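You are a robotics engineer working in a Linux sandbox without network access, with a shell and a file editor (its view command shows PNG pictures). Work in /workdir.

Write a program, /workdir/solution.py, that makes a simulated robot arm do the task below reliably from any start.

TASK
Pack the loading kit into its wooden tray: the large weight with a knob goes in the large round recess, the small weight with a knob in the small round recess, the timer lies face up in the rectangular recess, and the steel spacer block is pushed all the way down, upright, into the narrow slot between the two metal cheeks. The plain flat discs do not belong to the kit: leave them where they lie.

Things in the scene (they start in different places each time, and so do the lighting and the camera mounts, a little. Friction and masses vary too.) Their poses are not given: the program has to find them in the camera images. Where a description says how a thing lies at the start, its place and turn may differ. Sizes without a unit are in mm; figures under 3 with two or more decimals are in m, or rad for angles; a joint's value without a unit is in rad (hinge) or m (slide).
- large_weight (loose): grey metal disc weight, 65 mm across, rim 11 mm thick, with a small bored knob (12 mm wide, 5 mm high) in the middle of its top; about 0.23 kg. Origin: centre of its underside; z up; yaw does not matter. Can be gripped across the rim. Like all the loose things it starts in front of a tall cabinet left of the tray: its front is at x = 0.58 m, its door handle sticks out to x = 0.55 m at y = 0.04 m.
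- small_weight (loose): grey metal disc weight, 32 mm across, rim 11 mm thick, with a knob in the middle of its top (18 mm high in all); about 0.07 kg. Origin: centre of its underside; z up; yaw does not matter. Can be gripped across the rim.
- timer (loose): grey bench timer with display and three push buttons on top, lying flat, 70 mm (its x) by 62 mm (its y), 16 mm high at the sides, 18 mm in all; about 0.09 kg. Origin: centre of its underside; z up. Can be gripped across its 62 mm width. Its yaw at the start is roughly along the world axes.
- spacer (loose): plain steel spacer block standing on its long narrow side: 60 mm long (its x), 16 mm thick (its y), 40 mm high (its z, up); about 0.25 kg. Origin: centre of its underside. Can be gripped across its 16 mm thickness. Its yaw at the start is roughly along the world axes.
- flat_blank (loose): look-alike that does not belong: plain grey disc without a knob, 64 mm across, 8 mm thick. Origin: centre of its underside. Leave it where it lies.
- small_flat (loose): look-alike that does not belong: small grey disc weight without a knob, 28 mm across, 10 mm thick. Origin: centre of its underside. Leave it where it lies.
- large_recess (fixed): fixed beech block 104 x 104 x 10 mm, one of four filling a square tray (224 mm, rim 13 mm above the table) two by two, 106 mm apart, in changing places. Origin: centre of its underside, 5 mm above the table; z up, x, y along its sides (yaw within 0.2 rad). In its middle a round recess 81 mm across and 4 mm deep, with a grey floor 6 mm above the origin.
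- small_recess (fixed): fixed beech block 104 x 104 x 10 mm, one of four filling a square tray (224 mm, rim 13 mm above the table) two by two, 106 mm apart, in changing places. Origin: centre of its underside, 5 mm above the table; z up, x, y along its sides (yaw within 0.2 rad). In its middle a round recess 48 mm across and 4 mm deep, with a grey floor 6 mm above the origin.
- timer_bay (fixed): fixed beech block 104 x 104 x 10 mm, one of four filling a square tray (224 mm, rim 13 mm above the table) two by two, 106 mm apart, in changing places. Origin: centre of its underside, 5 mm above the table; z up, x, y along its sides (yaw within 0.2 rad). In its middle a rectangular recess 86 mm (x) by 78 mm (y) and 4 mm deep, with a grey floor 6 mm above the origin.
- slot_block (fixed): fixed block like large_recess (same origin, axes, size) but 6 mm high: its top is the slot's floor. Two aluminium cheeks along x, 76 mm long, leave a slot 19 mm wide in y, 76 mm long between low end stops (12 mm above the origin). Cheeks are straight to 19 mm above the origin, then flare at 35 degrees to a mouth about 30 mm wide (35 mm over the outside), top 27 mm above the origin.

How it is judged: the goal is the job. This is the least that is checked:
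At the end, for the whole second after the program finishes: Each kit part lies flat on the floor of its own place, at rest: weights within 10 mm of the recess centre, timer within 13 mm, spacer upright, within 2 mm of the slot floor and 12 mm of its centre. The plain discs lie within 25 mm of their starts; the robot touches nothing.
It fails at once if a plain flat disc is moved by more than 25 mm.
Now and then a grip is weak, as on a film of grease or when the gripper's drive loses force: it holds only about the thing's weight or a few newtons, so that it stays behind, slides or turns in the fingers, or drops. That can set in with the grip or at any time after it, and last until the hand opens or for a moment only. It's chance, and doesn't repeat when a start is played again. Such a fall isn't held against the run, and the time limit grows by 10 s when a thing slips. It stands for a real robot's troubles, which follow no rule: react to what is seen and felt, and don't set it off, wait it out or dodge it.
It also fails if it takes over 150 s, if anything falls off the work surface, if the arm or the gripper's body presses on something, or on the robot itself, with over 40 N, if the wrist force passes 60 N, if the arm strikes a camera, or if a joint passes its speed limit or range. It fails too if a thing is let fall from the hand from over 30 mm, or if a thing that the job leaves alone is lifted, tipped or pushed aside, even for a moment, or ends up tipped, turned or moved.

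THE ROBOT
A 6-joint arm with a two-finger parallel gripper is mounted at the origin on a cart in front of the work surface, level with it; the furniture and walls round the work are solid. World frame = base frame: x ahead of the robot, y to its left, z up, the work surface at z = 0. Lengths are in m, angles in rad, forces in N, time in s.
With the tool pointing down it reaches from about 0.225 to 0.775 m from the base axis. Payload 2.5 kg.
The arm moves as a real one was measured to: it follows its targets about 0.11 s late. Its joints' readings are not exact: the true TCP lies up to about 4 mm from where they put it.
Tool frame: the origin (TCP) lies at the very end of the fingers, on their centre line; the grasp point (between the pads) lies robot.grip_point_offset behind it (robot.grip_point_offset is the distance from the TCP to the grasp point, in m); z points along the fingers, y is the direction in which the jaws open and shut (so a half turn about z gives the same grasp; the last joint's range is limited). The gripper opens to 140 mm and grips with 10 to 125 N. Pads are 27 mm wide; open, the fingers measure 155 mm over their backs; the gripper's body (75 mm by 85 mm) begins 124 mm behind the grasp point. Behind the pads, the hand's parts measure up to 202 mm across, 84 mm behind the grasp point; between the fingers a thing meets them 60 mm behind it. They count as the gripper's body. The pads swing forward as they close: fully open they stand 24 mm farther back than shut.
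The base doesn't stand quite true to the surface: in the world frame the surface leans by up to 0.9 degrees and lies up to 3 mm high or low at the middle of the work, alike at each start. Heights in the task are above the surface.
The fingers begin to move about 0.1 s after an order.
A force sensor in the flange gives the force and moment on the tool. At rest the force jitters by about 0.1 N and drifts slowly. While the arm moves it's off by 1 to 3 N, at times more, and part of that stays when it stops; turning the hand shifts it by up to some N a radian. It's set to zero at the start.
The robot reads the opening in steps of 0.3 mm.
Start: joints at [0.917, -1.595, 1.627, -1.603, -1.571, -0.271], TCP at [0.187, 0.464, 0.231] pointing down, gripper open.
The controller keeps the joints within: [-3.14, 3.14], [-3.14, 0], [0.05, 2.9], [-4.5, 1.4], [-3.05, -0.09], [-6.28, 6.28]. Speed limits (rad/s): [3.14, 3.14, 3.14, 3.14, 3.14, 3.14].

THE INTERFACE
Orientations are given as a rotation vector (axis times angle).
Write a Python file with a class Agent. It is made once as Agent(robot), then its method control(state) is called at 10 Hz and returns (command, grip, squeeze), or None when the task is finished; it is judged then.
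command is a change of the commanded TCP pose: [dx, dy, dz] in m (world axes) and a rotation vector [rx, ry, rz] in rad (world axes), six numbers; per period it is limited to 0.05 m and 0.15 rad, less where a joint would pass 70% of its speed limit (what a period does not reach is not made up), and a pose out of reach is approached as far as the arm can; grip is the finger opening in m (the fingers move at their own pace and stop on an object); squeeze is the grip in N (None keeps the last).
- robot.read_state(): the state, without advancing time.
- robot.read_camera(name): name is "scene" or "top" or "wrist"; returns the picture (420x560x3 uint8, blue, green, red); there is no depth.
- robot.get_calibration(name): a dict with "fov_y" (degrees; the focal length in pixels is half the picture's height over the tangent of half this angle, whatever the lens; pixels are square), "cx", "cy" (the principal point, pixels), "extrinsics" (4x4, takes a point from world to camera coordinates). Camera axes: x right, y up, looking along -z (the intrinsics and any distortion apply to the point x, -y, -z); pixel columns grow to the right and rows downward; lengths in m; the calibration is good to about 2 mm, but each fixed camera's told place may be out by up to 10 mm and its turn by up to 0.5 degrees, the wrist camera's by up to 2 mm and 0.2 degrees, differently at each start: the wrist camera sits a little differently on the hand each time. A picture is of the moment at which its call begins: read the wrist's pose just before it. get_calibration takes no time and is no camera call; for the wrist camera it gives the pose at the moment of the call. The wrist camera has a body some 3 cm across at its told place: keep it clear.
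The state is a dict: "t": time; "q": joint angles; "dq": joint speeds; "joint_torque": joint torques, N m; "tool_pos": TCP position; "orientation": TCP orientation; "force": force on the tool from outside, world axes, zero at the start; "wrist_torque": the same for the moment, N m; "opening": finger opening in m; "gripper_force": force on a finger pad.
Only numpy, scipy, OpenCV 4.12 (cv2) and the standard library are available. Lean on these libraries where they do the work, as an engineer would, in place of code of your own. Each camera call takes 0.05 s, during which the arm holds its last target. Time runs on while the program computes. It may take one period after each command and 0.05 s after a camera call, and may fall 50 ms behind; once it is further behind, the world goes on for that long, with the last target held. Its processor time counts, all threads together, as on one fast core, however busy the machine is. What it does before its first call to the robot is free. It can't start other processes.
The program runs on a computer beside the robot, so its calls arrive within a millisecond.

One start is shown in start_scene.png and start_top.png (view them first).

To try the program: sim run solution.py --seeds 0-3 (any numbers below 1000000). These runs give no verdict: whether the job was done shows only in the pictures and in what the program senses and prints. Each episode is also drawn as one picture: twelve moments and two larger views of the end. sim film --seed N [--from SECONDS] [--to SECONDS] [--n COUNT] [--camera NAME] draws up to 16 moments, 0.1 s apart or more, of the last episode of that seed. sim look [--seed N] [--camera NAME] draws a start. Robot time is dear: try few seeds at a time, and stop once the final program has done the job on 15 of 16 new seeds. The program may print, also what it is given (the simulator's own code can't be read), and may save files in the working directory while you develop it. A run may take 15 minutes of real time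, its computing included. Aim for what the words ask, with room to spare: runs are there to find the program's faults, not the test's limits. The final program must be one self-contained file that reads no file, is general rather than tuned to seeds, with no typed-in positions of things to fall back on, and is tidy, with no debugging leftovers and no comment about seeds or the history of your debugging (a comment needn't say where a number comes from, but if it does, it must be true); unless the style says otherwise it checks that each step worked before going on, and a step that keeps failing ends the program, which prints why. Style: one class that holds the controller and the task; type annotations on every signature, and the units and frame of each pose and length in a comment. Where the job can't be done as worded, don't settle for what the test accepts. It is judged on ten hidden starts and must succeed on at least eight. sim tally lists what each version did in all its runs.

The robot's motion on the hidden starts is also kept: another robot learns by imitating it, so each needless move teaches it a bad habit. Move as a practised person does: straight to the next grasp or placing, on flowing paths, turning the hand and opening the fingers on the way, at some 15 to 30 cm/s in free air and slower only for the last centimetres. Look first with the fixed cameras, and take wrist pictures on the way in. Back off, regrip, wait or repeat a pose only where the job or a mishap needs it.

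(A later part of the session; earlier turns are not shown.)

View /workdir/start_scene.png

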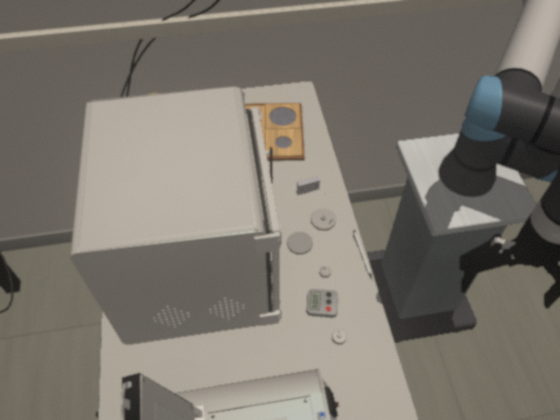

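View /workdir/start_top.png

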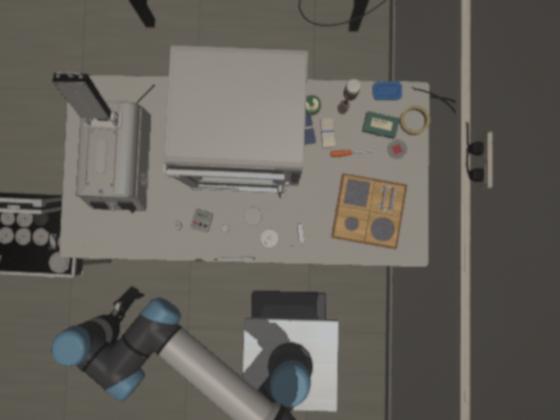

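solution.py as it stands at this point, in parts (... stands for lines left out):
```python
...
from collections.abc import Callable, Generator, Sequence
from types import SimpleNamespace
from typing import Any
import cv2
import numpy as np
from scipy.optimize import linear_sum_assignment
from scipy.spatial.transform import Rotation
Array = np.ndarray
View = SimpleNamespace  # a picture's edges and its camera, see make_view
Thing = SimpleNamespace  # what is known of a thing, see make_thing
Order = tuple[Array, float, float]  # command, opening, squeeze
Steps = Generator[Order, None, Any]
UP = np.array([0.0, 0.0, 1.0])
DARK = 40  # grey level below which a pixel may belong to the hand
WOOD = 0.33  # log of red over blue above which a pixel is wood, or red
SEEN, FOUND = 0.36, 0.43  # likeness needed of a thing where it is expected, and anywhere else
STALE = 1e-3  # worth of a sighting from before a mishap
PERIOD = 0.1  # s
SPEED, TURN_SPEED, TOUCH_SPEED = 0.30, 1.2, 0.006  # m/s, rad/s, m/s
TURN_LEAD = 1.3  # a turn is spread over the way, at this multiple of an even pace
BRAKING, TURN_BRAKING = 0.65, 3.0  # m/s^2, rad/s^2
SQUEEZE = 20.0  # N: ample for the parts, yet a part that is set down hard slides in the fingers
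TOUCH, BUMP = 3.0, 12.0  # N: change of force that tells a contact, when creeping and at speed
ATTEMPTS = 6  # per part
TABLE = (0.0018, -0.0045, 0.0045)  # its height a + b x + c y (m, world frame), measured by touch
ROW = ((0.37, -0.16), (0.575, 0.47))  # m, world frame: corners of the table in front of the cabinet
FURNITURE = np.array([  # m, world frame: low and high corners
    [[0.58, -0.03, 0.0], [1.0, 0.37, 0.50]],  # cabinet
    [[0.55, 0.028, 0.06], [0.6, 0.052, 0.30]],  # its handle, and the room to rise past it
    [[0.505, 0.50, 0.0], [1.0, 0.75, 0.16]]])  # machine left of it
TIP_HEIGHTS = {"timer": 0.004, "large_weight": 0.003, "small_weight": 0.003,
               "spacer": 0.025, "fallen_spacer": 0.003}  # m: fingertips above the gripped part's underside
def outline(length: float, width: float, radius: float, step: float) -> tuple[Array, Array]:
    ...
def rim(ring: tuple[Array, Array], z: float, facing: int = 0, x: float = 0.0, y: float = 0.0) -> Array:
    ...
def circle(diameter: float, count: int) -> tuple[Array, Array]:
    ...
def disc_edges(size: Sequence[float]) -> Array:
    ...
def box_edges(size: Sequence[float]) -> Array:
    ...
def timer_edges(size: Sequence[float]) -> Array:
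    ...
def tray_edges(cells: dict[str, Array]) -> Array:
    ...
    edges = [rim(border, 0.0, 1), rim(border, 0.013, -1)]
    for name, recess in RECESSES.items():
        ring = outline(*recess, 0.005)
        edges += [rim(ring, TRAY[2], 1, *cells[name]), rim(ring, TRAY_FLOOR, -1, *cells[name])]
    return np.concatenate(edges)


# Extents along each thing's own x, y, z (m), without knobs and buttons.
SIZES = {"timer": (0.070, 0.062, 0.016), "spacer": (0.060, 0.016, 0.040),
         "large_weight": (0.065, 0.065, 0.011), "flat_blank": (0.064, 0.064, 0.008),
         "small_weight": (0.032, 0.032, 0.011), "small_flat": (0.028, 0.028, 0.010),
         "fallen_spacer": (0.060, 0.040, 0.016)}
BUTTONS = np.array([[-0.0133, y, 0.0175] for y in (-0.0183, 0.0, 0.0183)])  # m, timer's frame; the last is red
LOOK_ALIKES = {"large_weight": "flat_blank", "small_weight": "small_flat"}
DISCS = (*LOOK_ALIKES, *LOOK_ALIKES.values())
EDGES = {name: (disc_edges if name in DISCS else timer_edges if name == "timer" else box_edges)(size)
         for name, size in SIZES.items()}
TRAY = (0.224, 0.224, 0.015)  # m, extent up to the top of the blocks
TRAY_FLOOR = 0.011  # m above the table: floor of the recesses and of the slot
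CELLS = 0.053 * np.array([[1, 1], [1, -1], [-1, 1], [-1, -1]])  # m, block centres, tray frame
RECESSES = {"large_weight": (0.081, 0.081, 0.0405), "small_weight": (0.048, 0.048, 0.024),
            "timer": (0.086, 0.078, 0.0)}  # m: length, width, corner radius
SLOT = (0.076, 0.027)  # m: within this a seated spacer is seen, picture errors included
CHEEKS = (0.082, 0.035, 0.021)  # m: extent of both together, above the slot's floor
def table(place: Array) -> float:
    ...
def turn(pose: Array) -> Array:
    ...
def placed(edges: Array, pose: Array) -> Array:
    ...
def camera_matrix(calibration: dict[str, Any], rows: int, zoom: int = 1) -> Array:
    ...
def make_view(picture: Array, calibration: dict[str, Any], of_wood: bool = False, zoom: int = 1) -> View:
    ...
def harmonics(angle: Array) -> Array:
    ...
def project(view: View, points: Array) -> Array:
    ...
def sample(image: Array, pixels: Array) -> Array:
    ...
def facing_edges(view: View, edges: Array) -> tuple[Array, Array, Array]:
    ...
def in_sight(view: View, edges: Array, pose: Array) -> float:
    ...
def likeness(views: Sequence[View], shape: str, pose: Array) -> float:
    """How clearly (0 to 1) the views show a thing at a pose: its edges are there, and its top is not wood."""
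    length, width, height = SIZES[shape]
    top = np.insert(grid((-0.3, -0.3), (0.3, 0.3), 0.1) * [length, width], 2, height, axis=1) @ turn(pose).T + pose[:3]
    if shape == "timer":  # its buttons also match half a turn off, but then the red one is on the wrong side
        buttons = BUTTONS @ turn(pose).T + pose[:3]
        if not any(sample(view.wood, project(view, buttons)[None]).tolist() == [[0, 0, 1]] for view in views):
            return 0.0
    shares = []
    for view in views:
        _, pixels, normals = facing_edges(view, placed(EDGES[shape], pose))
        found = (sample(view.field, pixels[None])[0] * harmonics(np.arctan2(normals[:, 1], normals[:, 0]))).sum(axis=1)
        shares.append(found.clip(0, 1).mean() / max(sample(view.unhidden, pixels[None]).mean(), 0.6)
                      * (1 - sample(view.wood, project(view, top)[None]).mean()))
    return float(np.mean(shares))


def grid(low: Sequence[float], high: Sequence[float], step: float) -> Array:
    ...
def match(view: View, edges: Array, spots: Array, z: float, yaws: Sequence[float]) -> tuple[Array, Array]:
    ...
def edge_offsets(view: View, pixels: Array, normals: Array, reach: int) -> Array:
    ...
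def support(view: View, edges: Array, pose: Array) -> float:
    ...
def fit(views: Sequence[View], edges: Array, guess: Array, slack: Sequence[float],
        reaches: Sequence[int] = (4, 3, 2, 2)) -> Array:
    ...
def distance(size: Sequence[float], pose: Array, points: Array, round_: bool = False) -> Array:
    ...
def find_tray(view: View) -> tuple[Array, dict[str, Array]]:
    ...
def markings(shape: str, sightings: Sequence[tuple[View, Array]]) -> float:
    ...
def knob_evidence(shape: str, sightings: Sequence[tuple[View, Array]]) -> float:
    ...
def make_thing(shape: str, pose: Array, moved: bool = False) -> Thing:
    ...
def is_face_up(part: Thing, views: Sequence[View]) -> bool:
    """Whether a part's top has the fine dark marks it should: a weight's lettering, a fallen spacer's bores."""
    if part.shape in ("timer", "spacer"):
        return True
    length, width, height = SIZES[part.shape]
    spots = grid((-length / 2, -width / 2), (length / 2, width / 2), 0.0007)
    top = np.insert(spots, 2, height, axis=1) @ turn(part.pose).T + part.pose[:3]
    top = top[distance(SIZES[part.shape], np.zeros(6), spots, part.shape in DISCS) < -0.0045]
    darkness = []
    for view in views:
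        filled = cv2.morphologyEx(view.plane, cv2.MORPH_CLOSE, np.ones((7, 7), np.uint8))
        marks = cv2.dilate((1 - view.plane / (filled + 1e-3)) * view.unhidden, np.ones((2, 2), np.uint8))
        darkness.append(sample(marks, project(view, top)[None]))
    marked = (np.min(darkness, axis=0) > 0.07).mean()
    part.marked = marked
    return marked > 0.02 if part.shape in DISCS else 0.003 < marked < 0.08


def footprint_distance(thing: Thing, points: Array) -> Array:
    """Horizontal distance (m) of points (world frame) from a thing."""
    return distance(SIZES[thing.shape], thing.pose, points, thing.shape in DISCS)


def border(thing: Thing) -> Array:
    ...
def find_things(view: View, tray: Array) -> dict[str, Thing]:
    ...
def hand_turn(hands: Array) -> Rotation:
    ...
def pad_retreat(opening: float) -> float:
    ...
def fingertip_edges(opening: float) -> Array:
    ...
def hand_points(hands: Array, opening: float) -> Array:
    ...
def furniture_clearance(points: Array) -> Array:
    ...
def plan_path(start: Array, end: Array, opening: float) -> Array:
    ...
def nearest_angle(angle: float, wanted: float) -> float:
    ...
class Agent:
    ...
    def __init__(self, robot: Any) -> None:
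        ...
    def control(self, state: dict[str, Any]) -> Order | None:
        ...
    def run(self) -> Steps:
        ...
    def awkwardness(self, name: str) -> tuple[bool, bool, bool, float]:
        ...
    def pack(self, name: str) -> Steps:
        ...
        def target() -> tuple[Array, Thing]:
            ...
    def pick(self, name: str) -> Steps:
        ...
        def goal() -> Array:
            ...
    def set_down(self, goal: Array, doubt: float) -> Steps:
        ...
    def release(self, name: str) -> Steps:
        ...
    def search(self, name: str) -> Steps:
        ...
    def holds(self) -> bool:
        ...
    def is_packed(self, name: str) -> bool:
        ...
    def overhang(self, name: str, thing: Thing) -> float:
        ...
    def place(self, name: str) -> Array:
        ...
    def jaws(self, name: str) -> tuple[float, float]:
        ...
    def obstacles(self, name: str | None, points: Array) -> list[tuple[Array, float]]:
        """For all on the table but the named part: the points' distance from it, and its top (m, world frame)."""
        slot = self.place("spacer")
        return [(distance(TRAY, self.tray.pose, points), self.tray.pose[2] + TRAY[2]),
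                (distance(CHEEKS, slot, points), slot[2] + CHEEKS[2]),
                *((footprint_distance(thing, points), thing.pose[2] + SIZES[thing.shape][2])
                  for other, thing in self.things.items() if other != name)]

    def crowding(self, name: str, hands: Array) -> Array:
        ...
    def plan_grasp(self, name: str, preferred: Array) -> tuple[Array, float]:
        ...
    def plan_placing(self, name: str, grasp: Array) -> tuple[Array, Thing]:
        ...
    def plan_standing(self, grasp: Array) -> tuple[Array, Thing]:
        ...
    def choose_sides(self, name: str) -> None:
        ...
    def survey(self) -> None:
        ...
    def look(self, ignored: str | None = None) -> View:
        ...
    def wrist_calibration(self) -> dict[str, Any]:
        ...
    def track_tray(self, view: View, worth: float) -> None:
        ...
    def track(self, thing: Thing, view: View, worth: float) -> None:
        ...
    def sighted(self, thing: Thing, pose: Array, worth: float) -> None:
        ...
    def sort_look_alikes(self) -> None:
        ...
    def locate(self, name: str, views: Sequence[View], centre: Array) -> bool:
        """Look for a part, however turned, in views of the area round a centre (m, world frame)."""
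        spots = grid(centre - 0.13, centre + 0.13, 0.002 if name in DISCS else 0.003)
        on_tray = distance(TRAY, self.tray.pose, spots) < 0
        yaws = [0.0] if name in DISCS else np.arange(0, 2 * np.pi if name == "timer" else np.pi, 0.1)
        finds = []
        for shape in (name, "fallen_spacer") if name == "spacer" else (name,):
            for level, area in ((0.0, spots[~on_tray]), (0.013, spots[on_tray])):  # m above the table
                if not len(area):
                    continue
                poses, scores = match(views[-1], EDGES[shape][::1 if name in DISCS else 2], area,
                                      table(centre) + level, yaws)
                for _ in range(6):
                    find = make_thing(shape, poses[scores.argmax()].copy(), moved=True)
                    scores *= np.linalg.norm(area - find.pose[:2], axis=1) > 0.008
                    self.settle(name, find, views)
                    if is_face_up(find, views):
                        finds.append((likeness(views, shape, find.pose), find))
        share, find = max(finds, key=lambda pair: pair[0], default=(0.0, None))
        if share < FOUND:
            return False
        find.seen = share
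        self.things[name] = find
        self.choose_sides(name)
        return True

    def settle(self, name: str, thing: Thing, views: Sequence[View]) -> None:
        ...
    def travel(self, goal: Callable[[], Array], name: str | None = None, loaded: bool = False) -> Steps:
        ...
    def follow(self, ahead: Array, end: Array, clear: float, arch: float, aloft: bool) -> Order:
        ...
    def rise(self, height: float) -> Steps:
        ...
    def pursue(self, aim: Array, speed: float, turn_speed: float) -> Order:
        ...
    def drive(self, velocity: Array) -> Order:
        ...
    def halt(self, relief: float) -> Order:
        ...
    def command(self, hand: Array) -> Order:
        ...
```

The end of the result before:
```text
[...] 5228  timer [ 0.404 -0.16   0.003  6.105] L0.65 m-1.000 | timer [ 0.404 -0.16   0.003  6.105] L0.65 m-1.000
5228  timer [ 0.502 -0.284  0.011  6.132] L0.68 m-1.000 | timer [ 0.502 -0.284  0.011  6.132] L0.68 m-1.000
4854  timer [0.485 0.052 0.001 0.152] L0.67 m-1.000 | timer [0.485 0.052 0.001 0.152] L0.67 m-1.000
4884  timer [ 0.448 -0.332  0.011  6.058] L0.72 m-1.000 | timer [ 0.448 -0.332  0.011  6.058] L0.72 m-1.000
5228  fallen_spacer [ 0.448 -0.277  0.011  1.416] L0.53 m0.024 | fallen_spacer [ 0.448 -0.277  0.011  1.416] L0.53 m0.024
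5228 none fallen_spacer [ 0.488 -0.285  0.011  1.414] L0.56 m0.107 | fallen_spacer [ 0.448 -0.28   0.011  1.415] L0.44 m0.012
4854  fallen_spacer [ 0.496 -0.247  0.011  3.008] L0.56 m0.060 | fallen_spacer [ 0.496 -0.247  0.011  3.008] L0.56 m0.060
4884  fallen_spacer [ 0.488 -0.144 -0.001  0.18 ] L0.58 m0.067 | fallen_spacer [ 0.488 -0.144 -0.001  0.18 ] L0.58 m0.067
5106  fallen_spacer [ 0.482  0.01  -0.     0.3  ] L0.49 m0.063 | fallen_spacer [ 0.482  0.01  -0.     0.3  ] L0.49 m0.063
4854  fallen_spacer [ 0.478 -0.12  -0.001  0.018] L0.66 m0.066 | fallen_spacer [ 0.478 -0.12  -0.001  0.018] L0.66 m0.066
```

```bash
cd /workdir; cat ed.py - > e13.py <<'E'
between("    marked = (np.min(darkness","def footprint_distance",'''    least, most = MARKED[part.shape]
    return least < (np.min(darkness, axis=0) > 0.07).mean() < most


''')
rep('if part.shape in ("timer", "spacer"):','if part.shape not in MARKED:')
rep("LOOK_ALIKES = {",'''# Least and greatest share of a part's top that fine dark marks cover.
MARKED = {"large_weight": (0.02, 1.0), "small_weight": (0.07, 1.0), "fallen_spacer": (0.026, 0.10)}
LOOK_ALIKES = {''')
rep("buttons = BUTTONS @","buttons = BUTTONS[::2] @");rep("== [[0, 0, 1]]","== [[0, 1]]")
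rep("TABLE = (0.0018, -0.0045, 0.0045)  # its height a + b x + c y (m, world frame), measured by touch","TABLE = (0.0018, -0.0045, 0.0045)  # the surface's height a + b x + c y (m, world frame), measured by touch")
rep("""# Extents along each thing's own x, y, z (m), without knobs and buttons.""","""# Extents along each thing's own x, y, z (m), without knobs and buttons; the spacer also as it lies fallen.""")
rep('''        return [(distance(TRAY''','''        return [(distance(TRAY''')
rep('''"""For all on the table but the named part: the points' distance from it, and its top (m, world frame)."""''','''"""For each thing but the named part: the points' distance (m) from it, and its top (m, world frame)."""''')
rep("SQUEEZE = 20.0  # N: ample for the parts, yet a part that is set down hard slides in the fingers","SQUEEZE = 20.0  # N")
save()
E
python3 e13.py; OMP_NUM_THREADS=1 python3 a7.py | cut -d'|' -f2 | tail -25; awk 'length>120' solution.py; python3 -m pyflakes solution.py; sim run solution.py --seeds 100-107
```

```text
 not found
 not found
 not found
 not found
 not found
 not found
 small_weight [ 0.4   -0.012 -0.     0.   ] L0.46 m-1.000
 large_weight [ 0.494  0.219  0.001 -0.   ] L0.69 m-1.000
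 large_weight [0.454 0.09  0.    0.   ] L0.59 m-1.000
 large_weight [0.446 0.128 0.007 0.   ] L0.70 m-1.000
 large_weight [ 0.485 -0.022  0.001 -0.   ] L0.71 m-1.000
 large_weight [ 0.48  -0.048 -0.001  0.   ] L0.67 m-1.000
 small_weight [ 0.515 -0.139 -0.001 -0.   ] L0.78 m-1.000
 small_weight [ 0.528 -0.126 -0.001  0.   ] L0.69 m-1.000
 small_weight [ 0.452 -0.278  0.011  0.   ] L0.48 m-1.000
 timer [ 0.404 -0.16   0.003  6.105] L0.65 m-1.000
 timer [ 0.502 -0.284  0.011  6.132] L0.68 m-1.000
 timer [0.485 0.052 0.001 0.152] L0.67 m-1.000
 timer [ 0.448 -0.332  0.011  6.058] L0.72 m-1.000
 not found
 not found
 fallen_spacer [ 0.496 -0.247  0.011  3.008] L0.56 m-1.000
 fallen_spacer [ 0.488 -0.144 -0.001  0.18 ] L0.58 m-1.000
 fallen_spacer [ 0.482  0.01  -0.     0.3  ] L0.49 m-1.000
 fallen_spacer [ 0.478 -0.12  -0.001  0.018] L0.66 m-1.000
seed 100: ran (27.66 s, 0.46 s of it while the program computed)
  peaks (forces smoothed over 0.04 s; joint_speed as a share of its limit): {'wrist_N': 9.27, 'joint_speed': 0.63}
  printed:
    All four parts were seen in their places.
seed 101: ran (28.03 s, 0.58 s of it while the program computed)
  peaks (forces smoothed over 0.04 s; joint_speed as a share of its limit): {'wrist_N': 12.44, 'joint_speed': 0.46}
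  printed:
    All four parts were seen in their places.
seed 102: ran (29.28 s, 0.43 s of it while the program computed)
  peaks (forces smoothed over 0.04 s; joint_speed as a share of its limit): {'wrist_N': 7.98, 'joint_speed': 0.6}
  printed:
    All four parts were seen in their places.
seed 103: ran (29.85 s, 0.4 s of it while the program computed)
  peaks (forces smoothed over 0.04 s; joint_speed as a share of its limit): {'wrist_N': 11.21, 'joint_speed': 0.45}
  printed:
    All four parts were seen in their places.
seed 104: ran (27.69 s, 0.44 s of it while the program computed)
  peaks (forces smoothed over 0.04 s; joint_speed as a share of its limit): {'wrist_N': 8.21, 'joint_speed': 0.51}
  printed:
    All four parts were seen in their places.
seed 105: ran (31.82 s, 0.42 s of it while the program computed)
  peaks (forces smoothed over 0.04 s; joint_speed as a share of its limit): {'wrist_N': 8.12, 'joint_speed': 0.46}
  printed:
    All four parts were seen in their places.
seed 106: ran (31.21 s, 0.56 s of it while the program computed)
  peaks (forces smoothed over 0.04 s; joint_speed as a share of its limit): {'wrist_N': 9.05, 'joint_speed': 0.47}
  printed:
    3.3 s: large_weight slipped out of the fingers.
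    All four parts were seen in their places.
seed 107: ran (30.5 s, 0.45 s of it while the program computed)
  peaks (forces smoothed over 0.04 s; joint_speed as a share of its limit): {'wrist_N': 7.68, 'joint_speed': 0.59}
  printed:
    All four parts were seen in their places.
seed 100 drawn, picture: /workdir/pics/film_75_100.png
seed 101 drawn, picture: /workdir/pics/film_75_101.png
seed 102 drawn, picture: /workdir/pics/film_75_102.png
seed 103 drawn, picture: /workdir/pics/film_75_103.png
seed 104 drawn, picture: /workdir/pics/film_75_104.png
seed 105 drawn, picture: /workdir/pics/film_75_105.png
seed 106 drawn, picture: /workdir/pics/film_75_106.png
seed 107 drawn, picture: /workdir/pics/film_75_107.png
8 run
```

```bash
cd /workdir; cat > mont.py <<'E'
import sys,glob,cv2,numpy as np,os
o=[]
for s in range(int(sys.argv[1]),int(sys.argv[2])+1):
    im=cv2.imread(max(glob.glob(f'pics/film_*_{s}.png'),key=os.path.getmtime))
    t=np.hstack([cv2.resize(im[675:,:600],(520,390)),np.vstack([cv2.resize(im[y+45:y+205,x+110:x+210],(170,195)) for x,y in ((0,0),(900,450))]),cv2.resize(im[675+140:675+300,600+170:600+480],(390,200)).transpose(1,0,2)[::-1]])
    t=np.ascontiguousarray(t);cv2.putText(t,str(s),(5,40),0,1,(0,0,255),2);o.append(t)
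if len(o)%2:o.append(o[0]*0)
cv2.imwrite(sys.argv[3],np.vstack([np.hstack(o[i:i+2]) for i in range(0,len(o),2)]))
E
python3 mont.py 100 107 w.png
cat ed.py - > e14.py <<'E'
rep('''                    if is_face_up(find, views):
''','''                    sightings = [(view, find.pose) for view in views]
                    if is_face_up(find, views) and (name not in DISCS or knob_evidence(shape, sightings) > 0):
''')
save()
E
python3 e14.py; OMP_NUM_THREADS=1 python3 a7.py | cut -d'|' -f2 | tail -25 | head -15; cat dev.py inj.py > devi.py; sim run devi.py --seeds 21
```

View /workdir/w.png

```text
 not found
 not found
 not found
 not found
 not found
 not found
 not found
 large_weight [ 0.494  0.219  0.001 -0.   ] L0.69 m-1.000
 large_weight [0.454 0.09  0.    0.   ] L0.59 m-1.000
 large_weight [0.446 0.128 0.007 0.   ] L0.70 m-1.000
 large_weight [ 0.485 -0.022  0.001 -0.   ] L0.71 m-1.000
 large_weight [ 0.48  -0.048 -0.001  0.   ] L0.67 m-1.000
 small_weight [ 0.515 -0.139 -0.001 -0.   ] L0.78 m-1.000
 small_weight [ 0.528 -0.126 -0.001  0.   ] L0.69 m-1.000
 not found
seed 21: ran (48.74 s, 1.74 s of it while the program computed)
  peaks (forces smoothed over 0.04 s; joint_speed as a share of its limit): {'wrist_N': 10.78, 'joint_speed': 0.56}
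  printed:
    log 0.5228
      INJECT timer 4.7 [ 0.4627 -0.1668  0.0595]
      weak 4.9
    5.2 s: timer slipped out of the fingers.
      locate 10 (array([ 0.4665, -0.2256]),) True timer [ 0.4011 -0.1609  0.0023  6.1084 -0.0939 -0.0082] 0.72
      t11.9 w61.0 touch2.6 Fmax[1.4 2.3 7. ] hand[ 0.47 -0.28  0.01  2.98  0.  ] d(0.006,)
      INJECT spacer 18.2 [ 0.4868 -0.1453  0.0838]
      weak 18.4
    18.6 s: spacer slipped out of the fingers.
      locate 16 (array([ 0.4893, -0.1714]),) True fallen_spacer [ 0.5215 -0.095  -0.001   0.0863  0.     -0.    ] 0.53
      t25.8 w59.3 touch2.8 Fmax[1.9 1.7 6.3] hand[0.47 0.14 0.02 1.57 0.79] d(0.0,)
      locate 20 (array([0.47, 0.14]),) True spacer [ 0.4724  0.14    0.0003  0.0133 -0.      0.    ] 0.75
      t33.3 w14.9 touch-0.5 Fmax[ 2.4  1.9 10.3] hand[ 0.49 -0.18  0.03  2.98  0.  ] d(0.0,)
      INJECT small_weight 36.8 [ 0.481  -0.0652  0.0803]
      weak 37.0
    37.2 s: small_weight slipped out of the fingers.
      locate 26 (array([ 0.5041, -0.12  ]),) False small_weight [ 0.5041 -0.12    0.0003 -0.      0.      0.    ] 0.0
      locate 28 (array([ 0.46, -0.08]),) False small_weight [ 0.5041 -0.12    0.0003 -0.      0.      0.    ] 0.0
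      locate 30 (array([ 0.5334, -0.2375]),) False small_weight [ 0.5041 -0.12    0.0003 -0.      0.      0.    ] 0.01
      locate 32 (array([0.46, 0.08]),) False small_weight [ 0.5041 -0.12    0.0003 -0.      0.      0.    ] 0.02
      locate 34 (array([0.46, 0.24]),) False small_weight [ 0.5041 -0.12    0.0003 -0.      0.      0.    ] 0.0
      locate 36 (array([0.46, 0.4 ]),) False small_weight [ 0.5041 -0.12    0.0003 -0.      0.      0.    ] 0.0
    Giving up: small_weight is nowhere to be seen the right way up.
    {'large_weight': [-113.7, 146.2], 'small_weight': [-72.7, 178.3], 'timer': [2.1, 1.0], 'spacer': [0.9, 0.4]}
seed 21 drawn, picture: /workdir/pics/film_76_21.png
1 run
```

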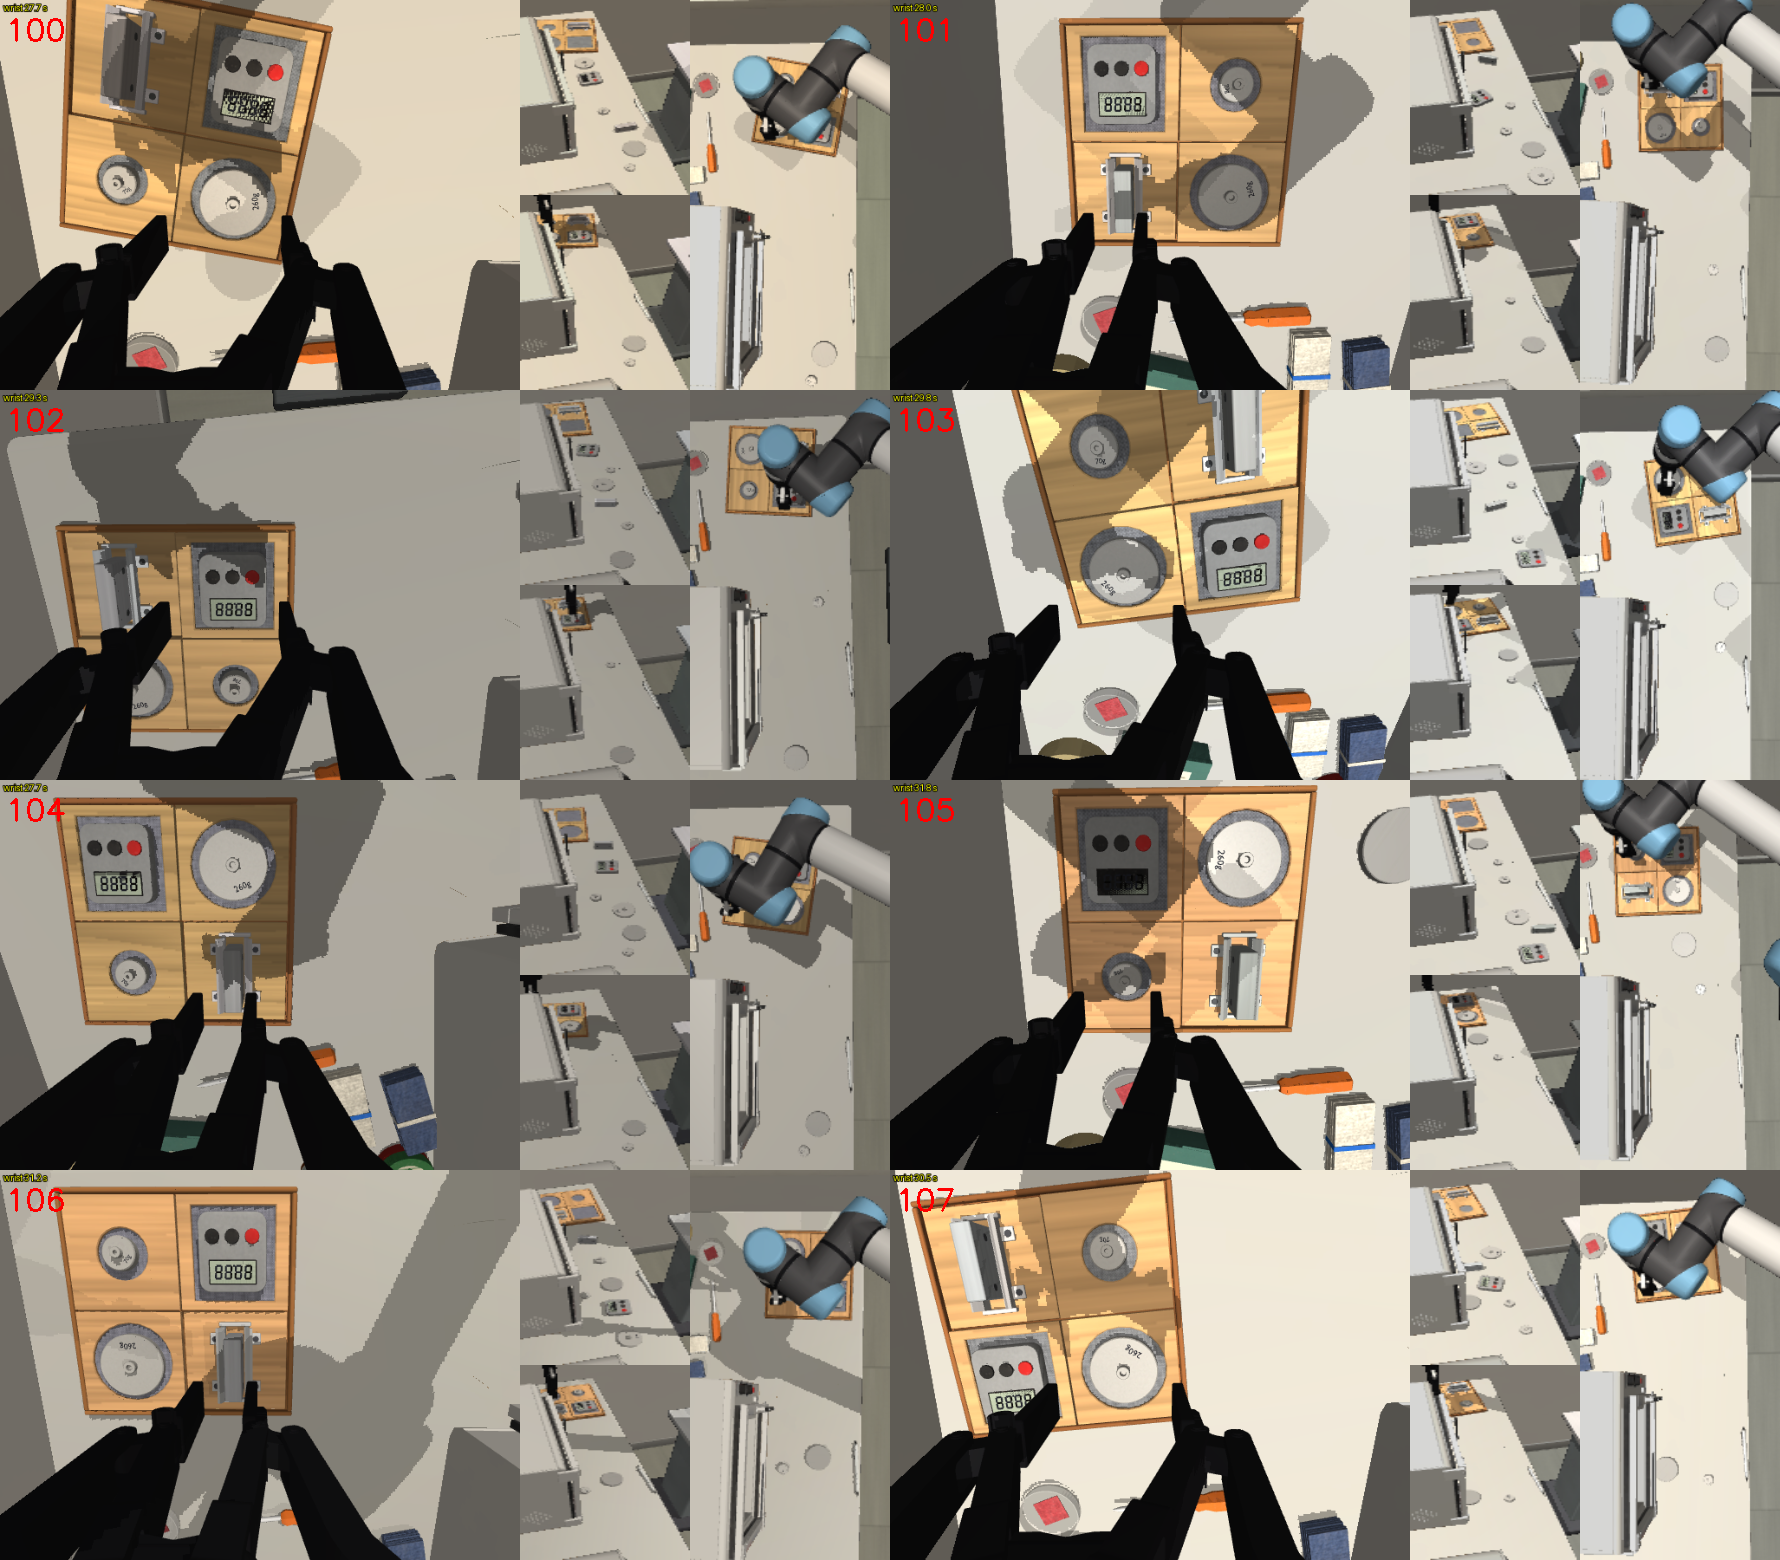

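```bash
cd /workdir; python3 -c "
import pickle,cv2,numpy as np
fr=pickle.load(open('d/r_0.5228.pkl','rb'))[0]
cv2.imwrite('w.png',np.vstack([np.hstack([cv2.resize(fr[i][3],None,fx=1.5,fy=1.5) for i in r]) for r in ((25,26),(27,28))]))"
```

View /workdir/w.png

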